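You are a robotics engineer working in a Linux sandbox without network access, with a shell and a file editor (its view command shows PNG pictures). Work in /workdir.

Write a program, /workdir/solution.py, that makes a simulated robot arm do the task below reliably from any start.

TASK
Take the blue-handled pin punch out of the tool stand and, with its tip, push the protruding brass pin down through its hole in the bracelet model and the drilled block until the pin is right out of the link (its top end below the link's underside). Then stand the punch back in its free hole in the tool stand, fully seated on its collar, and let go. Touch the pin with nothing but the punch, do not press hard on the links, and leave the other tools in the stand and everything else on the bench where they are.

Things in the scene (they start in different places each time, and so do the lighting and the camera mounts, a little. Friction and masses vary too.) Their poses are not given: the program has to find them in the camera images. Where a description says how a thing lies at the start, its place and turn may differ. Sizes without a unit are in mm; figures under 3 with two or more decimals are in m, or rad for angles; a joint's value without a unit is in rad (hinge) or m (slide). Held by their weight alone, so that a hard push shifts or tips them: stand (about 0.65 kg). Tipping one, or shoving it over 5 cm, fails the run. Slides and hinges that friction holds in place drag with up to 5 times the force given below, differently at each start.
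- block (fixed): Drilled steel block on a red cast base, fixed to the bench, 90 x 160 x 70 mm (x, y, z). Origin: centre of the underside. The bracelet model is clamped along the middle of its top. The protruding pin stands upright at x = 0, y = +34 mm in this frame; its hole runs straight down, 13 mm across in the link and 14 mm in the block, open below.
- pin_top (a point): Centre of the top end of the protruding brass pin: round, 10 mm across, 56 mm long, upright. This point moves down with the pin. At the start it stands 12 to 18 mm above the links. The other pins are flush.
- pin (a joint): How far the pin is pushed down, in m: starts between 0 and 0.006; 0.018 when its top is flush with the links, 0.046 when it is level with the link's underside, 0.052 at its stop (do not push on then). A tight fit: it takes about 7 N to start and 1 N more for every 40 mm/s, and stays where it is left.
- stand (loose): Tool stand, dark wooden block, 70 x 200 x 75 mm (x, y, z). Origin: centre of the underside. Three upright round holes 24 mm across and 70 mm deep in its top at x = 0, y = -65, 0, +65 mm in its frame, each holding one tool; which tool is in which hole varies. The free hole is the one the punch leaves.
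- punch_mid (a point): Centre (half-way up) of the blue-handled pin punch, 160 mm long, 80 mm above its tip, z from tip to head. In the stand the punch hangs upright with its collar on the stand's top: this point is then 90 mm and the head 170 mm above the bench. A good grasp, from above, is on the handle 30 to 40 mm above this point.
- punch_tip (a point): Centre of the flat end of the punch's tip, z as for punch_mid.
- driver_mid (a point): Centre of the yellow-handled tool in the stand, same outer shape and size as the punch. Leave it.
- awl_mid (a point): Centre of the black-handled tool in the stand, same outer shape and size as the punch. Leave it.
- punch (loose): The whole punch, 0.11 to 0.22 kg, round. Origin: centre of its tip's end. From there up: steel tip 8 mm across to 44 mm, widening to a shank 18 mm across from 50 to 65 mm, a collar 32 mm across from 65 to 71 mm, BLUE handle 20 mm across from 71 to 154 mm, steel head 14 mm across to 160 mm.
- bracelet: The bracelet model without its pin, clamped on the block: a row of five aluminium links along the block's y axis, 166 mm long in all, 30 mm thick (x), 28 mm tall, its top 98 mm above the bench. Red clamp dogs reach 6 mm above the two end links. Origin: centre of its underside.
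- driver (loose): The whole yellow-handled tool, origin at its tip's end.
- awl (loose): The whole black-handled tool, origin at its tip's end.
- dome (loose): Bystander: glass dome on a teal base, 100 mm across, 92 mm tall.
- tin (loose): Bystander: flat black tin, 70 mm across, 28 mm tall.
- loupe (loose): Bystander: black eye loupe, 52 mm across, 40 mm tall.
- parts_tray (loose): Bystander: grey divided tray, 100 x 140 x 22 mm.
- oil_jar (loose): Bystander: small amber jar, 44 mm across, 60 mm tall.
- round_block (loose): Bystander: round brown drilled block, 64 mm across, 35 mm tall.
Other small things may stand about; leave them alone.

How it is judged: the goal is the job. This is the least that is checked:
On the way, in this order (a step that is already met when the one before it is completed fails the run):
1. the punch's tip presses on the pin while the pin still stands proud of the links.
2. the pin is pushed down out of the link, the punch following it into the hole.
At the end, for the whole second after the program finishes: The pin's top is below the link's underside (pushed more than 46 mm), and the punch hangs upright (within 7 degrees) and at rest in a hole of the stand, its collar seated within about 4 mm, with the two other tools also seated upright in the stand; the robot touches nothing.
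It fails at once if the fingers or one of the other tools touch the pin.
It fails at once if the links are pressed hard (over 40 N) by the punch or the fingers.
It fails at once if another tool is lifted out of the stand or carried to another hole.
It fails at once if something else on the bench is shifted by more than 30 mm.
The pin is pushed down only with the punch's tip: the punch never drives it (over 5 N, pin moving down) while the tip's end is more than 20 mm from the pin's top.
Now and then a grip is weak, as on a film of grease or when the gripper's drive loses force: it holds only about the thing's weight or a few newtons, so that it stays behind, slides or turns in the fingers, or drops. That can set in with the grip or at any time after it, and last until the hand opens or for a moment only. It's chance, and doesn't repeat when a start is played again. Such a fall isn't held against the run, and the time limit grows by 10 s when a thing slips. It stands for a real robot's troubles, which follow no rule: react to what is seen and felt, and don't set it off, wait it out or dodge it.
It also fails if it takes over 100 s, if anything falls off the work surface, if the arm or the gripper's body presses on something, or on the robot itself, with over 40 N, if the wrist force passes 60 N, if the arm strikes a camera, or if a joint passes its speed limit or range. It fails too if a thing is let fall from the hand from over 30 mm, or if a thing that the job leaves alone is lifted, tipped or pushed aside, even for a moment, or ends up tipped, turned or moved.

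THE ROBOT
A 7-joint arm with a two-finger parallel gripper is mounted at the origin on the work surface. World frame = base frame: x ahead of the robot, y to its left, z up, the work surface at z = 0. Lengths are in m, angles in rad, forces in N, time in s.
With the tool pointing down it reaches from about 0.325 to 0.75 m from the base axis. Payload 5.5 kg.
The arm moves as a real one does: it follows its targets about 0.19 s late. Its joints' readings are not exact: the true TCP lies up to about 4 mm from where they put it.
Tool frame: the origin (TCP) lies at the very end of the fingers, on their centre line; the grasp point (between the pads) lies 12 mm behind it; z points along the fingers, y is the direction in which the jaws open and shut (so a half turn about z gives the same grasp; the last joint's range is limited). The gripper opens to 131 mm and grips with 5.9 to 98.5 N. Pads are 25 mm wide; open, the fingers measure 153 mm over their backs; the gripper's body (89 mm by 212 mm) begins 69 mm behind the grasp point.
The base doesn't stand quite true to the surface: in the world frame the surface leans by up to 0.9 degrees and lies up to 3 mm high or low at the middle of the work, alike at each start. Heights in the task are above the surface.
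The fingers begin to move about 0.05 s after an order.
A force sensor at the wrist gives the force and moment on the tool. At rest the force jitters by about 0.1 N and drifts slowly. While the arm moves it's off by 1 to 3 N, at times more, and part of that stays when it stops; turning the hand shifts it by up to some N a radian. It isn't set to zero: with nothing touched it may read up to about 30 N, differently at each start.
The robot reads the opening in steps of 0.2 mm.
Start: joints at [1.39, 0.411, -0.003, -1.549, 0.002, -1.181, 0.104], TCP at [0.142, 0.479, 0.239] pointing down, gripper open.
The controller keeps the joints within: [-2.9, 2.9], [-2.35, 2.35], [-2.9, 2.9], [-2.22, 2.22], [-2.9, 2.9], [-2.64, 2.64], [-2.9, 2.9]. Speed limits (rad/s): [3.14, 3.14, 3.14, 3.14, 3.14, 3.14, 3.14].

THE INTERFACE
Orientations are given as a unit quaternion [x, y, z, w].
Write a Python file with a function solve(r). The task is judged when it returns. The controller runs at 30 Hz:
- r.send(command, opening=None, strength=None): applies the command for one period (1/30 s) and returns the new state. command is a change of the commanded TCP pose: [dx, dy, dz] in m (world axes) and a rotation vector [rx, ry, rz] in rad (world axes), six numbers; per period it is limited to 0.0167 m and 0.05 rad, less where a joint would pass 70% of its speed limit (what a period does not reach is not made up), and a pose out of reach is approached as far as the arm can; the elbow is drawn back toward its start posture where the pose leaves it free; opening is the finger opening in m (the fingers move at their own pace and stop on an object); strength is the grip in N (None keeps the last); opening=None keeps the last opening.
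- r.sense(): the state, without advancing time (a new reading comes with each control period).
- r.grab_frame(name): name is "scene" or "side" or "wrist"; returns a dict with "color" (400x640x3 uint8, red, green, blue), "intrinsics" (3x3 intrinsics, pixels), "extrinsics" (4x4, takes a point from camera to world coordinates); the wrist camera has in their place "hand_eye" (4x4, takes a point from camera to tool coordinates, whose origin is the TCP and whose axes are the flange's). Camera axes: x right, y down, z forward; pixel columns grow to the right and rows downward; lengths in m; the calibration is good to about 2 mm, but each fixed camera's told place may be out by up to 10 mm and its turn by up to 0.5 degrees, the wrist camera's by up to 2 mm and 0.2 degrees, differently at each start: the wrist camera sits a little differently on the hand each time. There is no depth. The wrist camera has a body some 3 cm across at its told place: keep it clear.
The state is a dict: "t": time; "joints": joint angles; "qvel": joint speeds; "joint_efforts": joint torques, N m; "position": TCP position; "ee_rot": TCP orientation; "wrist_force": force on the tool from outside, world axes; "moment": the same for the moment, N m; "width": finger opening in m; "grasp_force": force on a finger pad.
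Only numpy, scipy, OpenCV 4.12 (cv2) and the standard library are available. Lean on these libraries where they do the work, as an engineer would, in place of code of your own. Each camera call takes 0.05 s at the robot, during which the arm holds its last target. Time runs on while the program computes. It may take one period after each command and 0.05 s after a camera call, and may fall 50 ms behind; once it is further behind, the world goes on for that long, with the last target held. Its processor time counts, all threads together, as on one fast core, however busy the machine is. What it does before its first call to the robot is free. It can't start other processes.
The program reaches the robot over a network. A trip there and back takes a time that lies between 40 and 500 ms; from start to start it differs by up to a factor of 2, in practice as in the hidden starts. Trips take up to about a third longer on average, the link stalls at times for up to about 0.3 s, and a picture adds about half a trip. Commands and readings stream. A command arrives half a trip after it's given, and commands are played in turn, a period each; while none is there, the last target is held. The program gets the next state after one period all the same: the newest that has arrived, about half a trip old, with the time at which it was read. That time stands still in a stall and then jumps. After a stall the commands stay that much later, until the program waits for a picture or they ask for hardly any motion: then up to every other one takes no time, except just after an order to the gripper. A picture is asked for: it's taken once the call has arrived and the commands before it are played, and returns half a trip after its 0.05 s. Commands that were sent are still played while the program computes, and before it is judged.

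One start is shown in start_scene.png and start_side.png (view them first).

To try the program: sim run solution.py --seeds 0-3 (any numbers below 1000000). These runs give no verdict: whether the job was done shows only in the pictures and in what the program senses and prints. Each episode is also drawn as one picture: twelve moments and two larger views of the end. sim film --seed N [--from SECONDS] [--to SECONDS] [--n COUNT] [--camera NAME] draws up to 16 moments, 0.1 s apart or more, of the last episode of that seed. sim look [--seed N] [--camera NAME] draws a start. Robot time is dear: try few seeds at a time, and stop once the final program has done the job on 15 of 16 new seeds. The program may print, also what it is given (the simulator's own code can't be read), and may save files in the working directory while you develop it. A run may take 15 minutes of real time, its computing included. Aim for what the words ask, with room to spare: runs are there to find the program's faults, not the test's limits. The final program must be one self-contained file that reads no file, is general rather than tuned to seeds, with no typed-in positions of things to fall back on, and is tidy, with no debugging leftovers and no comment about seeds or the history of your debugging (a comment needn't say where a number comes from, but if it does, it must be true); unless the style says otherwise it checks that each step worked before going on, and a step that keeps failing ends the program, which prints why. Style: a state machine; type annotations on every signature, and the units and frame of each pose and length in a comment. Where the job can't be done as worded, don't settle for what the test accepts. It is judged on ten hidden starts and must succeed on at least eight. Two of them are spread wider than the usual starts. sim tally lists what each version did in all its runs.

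View /workdir/start_scene.png

View /workdir/start_side.png

```bash
cd /workdir; ls -la; sim --help; sim run --help; sim look --help; sim film --help; nproc; python3 -V
```

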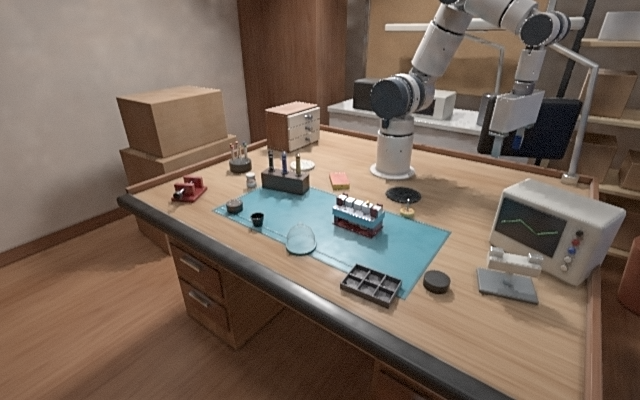

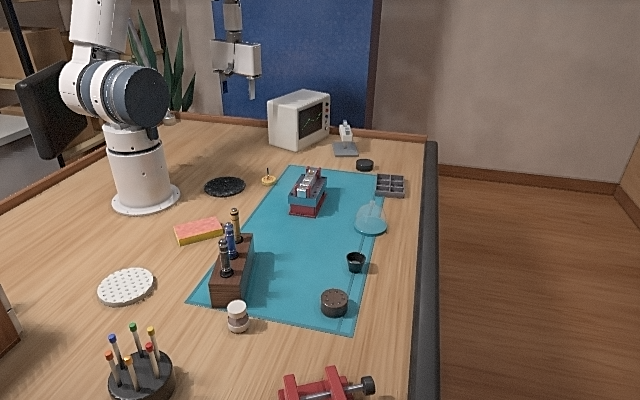

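```text
total 776
drwxr-xr-x  3 agent agent   4096 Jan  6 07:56 .
drwxr-xr-x 23 root  root    4096 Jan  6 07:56 ..
drwxr-xr-x  2 agent agent   4096 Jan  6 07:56 pics
-rw-r--r--  1 agent agent 381153 Jan  1  1970 start_scene.png
-rw-r--r--  1 agent agent 394769 Jan  1  1970 start_side.png
usage: sim [-h] {run,look,film,tally} ...

positional arguments:
  {run,look,film,tally}

options:
  -h, --help            show this help message and exit
usage: sim run [-h] [--seeds SEEDS] [--film] program

positional arguments:
  program

options:
  -h, --help     show this help message and exit
  --seeds SEEDS
  --film
usage: sim look [-h] [--seed SEED] [--camera CAMERA]

options:
  -h, --help       show this help message and exit
  --seed SEED
  --camera CAMERA
usage: sim film [-h] [--seed SEED] [--from START] [--to STOP] [--n N]
                [--camera CAMERA]

options:
  -h, --help       show this help message and exit
  --seed SEED
  --from START
  --to STOP
  --n N
  --camera CAMERA
4
Python 3.13.15
```

```bash
cd /workdir; for s in 0 1 2 3; do sim look --seed $s; done; sim look --seed 0 --camera wrist; ls -la pics; python3 -c "import cv2,scipy,numpy;print(cv2.__version__,scipy.__version__,numpy.__version__)"; pip list 2>/dev/null
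```

```text
picture: /workdir/pics/look_1.png
picture: /workdir/pics/look_2.png
picture: /workdir/pics/look_3.png
picture: /workdir/pics/look_4.png
picture: /workdir/pics/look_5.png
total 1808
drwxr-xr-x 2 agent agent   4096 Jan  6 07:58 .
drwxr-xr-x 3 agent agent   4096 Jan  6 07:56 ..
-rw-r--r-- 1 agent agent 369200 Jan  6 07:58 look_1.png
-rw-r--r-- 1 agent agent 379400 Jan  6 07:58 look_2.png
-rw-r--r-- 1 agent agent 371892 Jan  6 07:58 look_3.png
-rw-r--r-- 1 agent agent 373056 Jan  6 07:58 look_4.png
-rw-r--r-- 1 agent agent 339203 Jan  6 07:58 look_5.png
4.12.0 1.16.1 2.3.5
```

```bash
cd /workdir; python3 -c "
import cv2,numpy as np
I=[cv2.imread(f'pics/look_{i}.png') for i in range(1,6)]
print([i.shape for i in I])
cv2.imwrite('m.png',np.vstack([np.hstack(I[:2]),np.hstack(I[2:4])]))"
```

View /workdir/m.png

View /workdir/pics/look_5.png

```text
[(400, 640, 3), (400, 640, 3), (400, 640, 3), (400, 640, 3), (400, 640, 3)]
```

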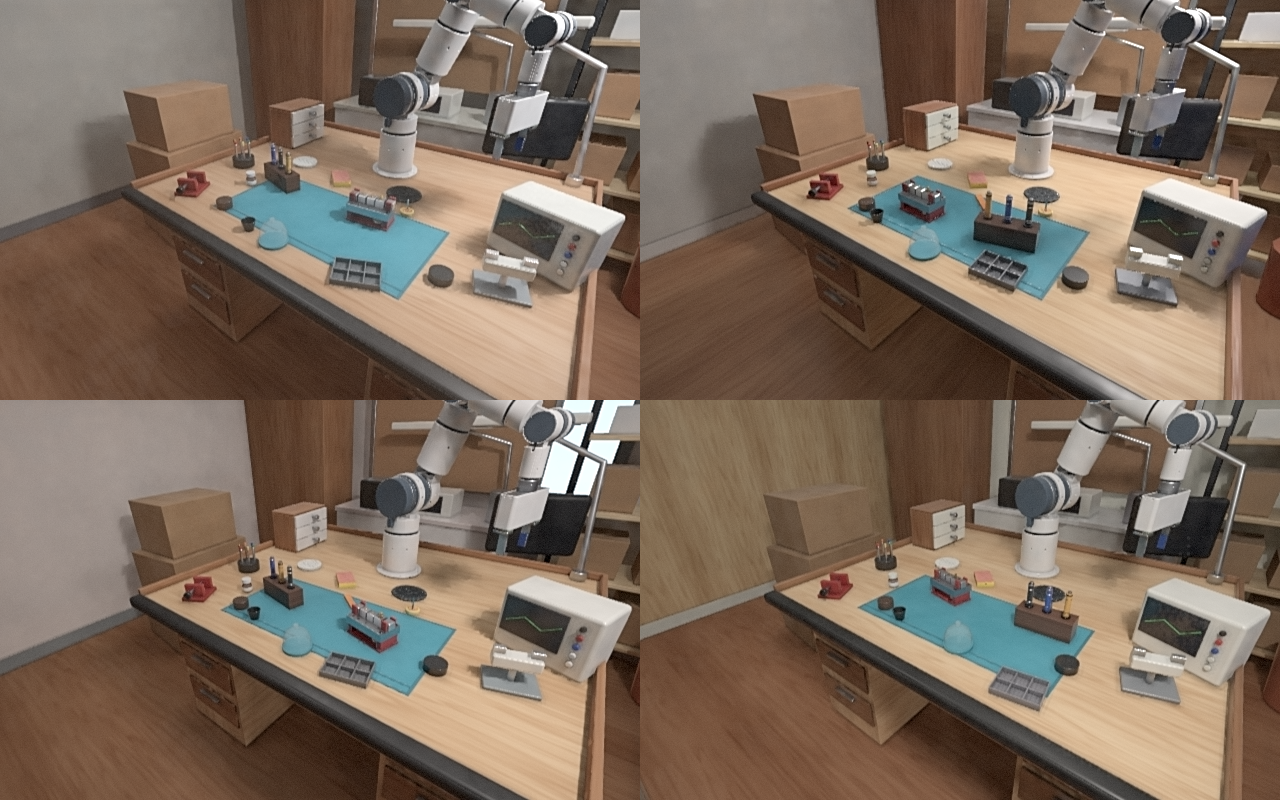

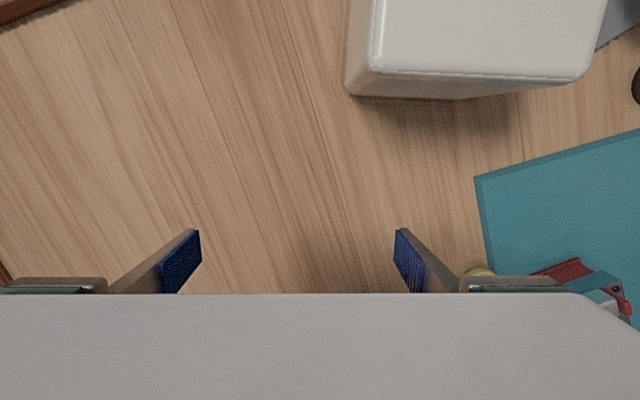

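```bash
cd /workdir; mkdir -p d; cat > probe.py <<'E'
import numpy as np, pickle, time
from scipy.spatial.transform import Rotation as R
np.set_printoptions(precision=4,suppress=True)
def solve(r):
    s=r.sense(); print(s)
    out=[]
    def snap(n):
        f=r.grab_frame(n); st=r.sense(); out.append((n,f,st)); return f
    for n in ('scene','side','wrist'):
        f=snap(n); print(n,{k:v for k,v in f.items() if k!='color'}, r.sense()['t'])
    P=[np.array(s['position']),R.from_quat(s['ee_rot'])]
    print(P[1].as_matrix())
    def go(p,yaw):
        Rt=R.from_euler('z',yaw)*R.from_euler('x',np.pi)
        d=np.array(p)-P[0]; w=(Rt*P[1].inv()).as_rotvec()
        n=int(max(np.linalg.norm(d)/0.006,np.linalg.norm(w)/0.022,12))
        u=np.linspace(0,1,n+1); u=np.diff(3*u**2-2*u**3)
        for a in u: st=r.send(np.r_[d*a,w*a])
        P[0]=np.array(p);P[1]=Rt
        for i in range(25):
            st=r.send(np.zeros(6))
            if i%6==0: print('  ',round(st['t'],2),np.array(st['position'])-p,np.array(st['wrist_force']))
        print(p,yaw,np.array(st['joints']),(R.from_quat(st['ee_rot'])*Rt.inv()).as_rotvec())
    y0=np.arctan2(*P[1].as_matrix()[1::-1,0]); print('yaw0',y0)
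    go([0.25,0.4,0.35],y0-0.3)
    yaw=y0-1.3
    for p in ([0.45,0.15,0.35],[0.45,-0.15,0.35],[0.45,-0.15,0.23],[0.45,0.15,0.23]):
        go(p,yaw); snap('wrist')
    pickle.dump(out,open(f'd/probe_{int(time.time()*1000)}.pkl','wb'))
E
sim run probe.py --seeds 0; ls d pics
```

```text
seed 0: ran (14.91 s)
  peaks (forces smoothed over 0.04 s; joint_speed as a share of its limit): {'wrist_N': 1.76, 'joint_speed': 0.22}
  printed:
    {'t': 0.0, 'joints': array([ 1.3896,  0.4182, -0.0021, -1.556 ,  0.0028, -1.1811,  0.1039]), 'qvel': array([-0.0062, -0.001 , -0.0046,  0.0002,  0.0012,  0.0054,  0.0006]), 'joint_efforts': array([  0.121 , -56.891 ,  -4.7237,  21.868 ,  -1.8323,  -0.0299,
             0.0067]), 'position': array([0.1405, 0.4753, 0.2327]), 'ee_rot': array([ 0.8013,  0.5983, -0.0056,  0.004 ]), 'wrist_force': array([  5.6177,  10.837 , -18.1544]), 'moment': array([ 0.2774, -0.346 , -0.1239]), 'grasp_force': 0.0, 'width': 0.13117499999999999}
    scene {'intrinsics': array([[330.0077,   0.    , 316.4487],
           [  0.    , 330.0077, 198.9885],
           [  0.    ,   0.    ,   1.    ]]), 'extrinsics': array([[-0.6167,  0.3784, -0.6902,  1.3989],
           [ 0.7872,  0.2942, -0.5421,  0.6247],
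           [-0.0021, -0.8776, -0.4793,  0.6579],
           [ 0.    ,  0.    ,  0.    ,  1.    ]])} 0.2583
    side {'intrinsics': array([[403.5263,   0.    , 315.4326],
           [  0.    , 403.5263, 201.3271],
           [  0.    ,   0.    ,   1.    ]]), 'extrinsics': array([[ 0.9683,  0.1345, -0.2107,  0.8355],
           [ 0.2497, -0.4836,  0.8389, -0.9875],
           [ 0.0109, -0.8649, -0.5018,  0.6666],
           [ 0.    ,  0.    ,  0.    ,  1.    ]])} 0.6667
    wrist {'intrinsics': array([[289.1993,   0.    , 315.5721],
           [  0.    , 289.1993, 199.1417],
           [  0.    ,   0.    ,   1.    ]]), 'hand_eye': array([[ 0.0004, -0.9627, -0.2706,  0.0811],
           [ 1.    ,  0.0007, -0.0011,  0.0139],
           [ 0.0013, -0.2706,  0.9627, -0.181 ],
           [ 0.    ,  0.    ,  0.    ,  1.    ]])} 1.0
    [[ 0.2841  0.9588 -0.0042]
     [ 0.9587 -0.2841 -0.0132]
     [-0.0138 -0.0003 -0.9999]]
    yaw0 1.2827064066763225
       2.02 [-0.0349  0.0294 -0.0345] [  6.1231  10.6848 -17.5417]
       2.22 [-0.0081  0.011  -0.0061] [  5.6269   9.8725 -17.0852]
       2.42 [0.0013 0.0041 0.0042] [  6.0751  10.8749 -17.8048]
       2.62 [0.0024 0.0026 0.0054] [  6.3378  10.6117 -17.8217]
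       2.82 [0.001  0.0046 0.0058] [  5.9982  10.855  -17.9575]
    [0.25, 0.4, 0.35] 0.9827064066763225 [ 1.1742  0.2998 -0.0677 -1.3695  0.0213 -1.4584  0.1263] [ 0.0135 -0.0054 -0.0016]
       4.62 [-0.0238  0.0337  0.0072] [  6.537    9.7936 -17.8861]
       4.81 [-0.0064  0.0106  0.0071] [  6.3536   9.34   -18.144 ]
       4.98 [0.0004 0.0025 0.0066] [  6.7647   9.7955 -17.7294]
       5.21 [0.002  0.0052 0.0052] [  6.1774   9.9366 -17.8239]
       5.41 [0.0027 0.005  0.0048] [  6.2305  10.643  -18.0381]
    [0.45, 0.15, 0.35] -0.017293593323677525 [ 0.5876  0.3559 -0.2089 -1.3165  0.0671 -1.4651  0.4026] [-0.0008 -0.0126 -0.0003]
       7.53 [0.0008 0.0429 0.0076] [  6.4416  10.3745 -17.9934]
       7.72 [-0.0006  0.0123  0.0078] [  5.943   10.3031 -18.4244]
       7.93 [0.0009 0.0042 0.0065] [  6.4602  10.6205 -17.8142]
       8.13 [0.0027 0.0058 0.0055] [  6.2981  10.4218 -17.9834]
       8.32 [0.0038 0.0045 0.0049] [  6.5664   9.7869 -17.2339]
    [0.45, -0.15, 0.35] -0.017293593323677525 [-0.0873  0.3347 -0.1649 -1.3363  0.0579 -1.4618 -0.2331] [ 0.0003 -0.0137  0.0017]
       9.39 [0.0028 0.0019 0.083 ] [  5.4204  10.1565 -16.7931]
       9.58 [0.0026 0.0027 0.0342] [  6.8001  10.4212 -18.6811]
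       9.8 [0.0019 0.0029 0.0107] [  6.3652  10.4332 -18.0498]
       9.99 [0.0018 0.003  0.0078] [  5.8461  10.2631 -17.7879]
       10.2 [0.0021 0.0048 0.0061] [  6.2835  10.5451 -17.8668]
    [0.45, -0.15, 0.23] -0.017293593323677525 [-0.109   0.3911 -0.1295 -1.6049  0.0587 -1.1349 -0.2364] [ 0.0007 -0.0148  0.0008]
       12.32 [ 0.0015 -0.0367  0.008 ] [  6.4912  11.0898 -18.148 ]
       12.53 [ 0.0012 -0.0064  0.0078] [  5.8925  11.8236 -17.6516]
       12.7 [0.0015 0.0022 0.0064] [  6.2632  10.274  -17.9681]
       12.93 [0.0019 0.0046 0.0058] [  6.3909  10.1471 -17.9343]
       13.11 [0.002  0.0049 0.0057] [  6.389   10.6011 -17.8518]
    [0.45, 0.15, 0.23] -0.017293593323677525 [ 0.4445  0.3547  0.0019 -1.6445 -0.0085 -1.1299  0.4649] [-0.001  -0.0143  0.0022]
seed 0 drawn, picture: /workdir/pics/film_1_0.png
1 run
d:
probe_1799222340477.pkl

pics:
film_1_0.png
look_1.png
look_2.png
look_3.png
look_4.png
look_5.png
```

```bash
cd /workdir; python3 -c "
import cv2,numpy as np,pickle,glob
o=pickle.load(open(glob.glob('d/probe*')[0],'rb'))
I=[f['color'][...,::-1] for n,f,s in o[3:]]
cv2.imwrite('m.png',cv2.resize(np.vstack([np.hstack(I[:2]),np.hstack(I[2:4])]),None,fx=1.5,fy=1.5,interpolation=cv2.INTER_CUBIC))"
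```

View /workdir/m.png

View /workdir/pics/film_1_0.png

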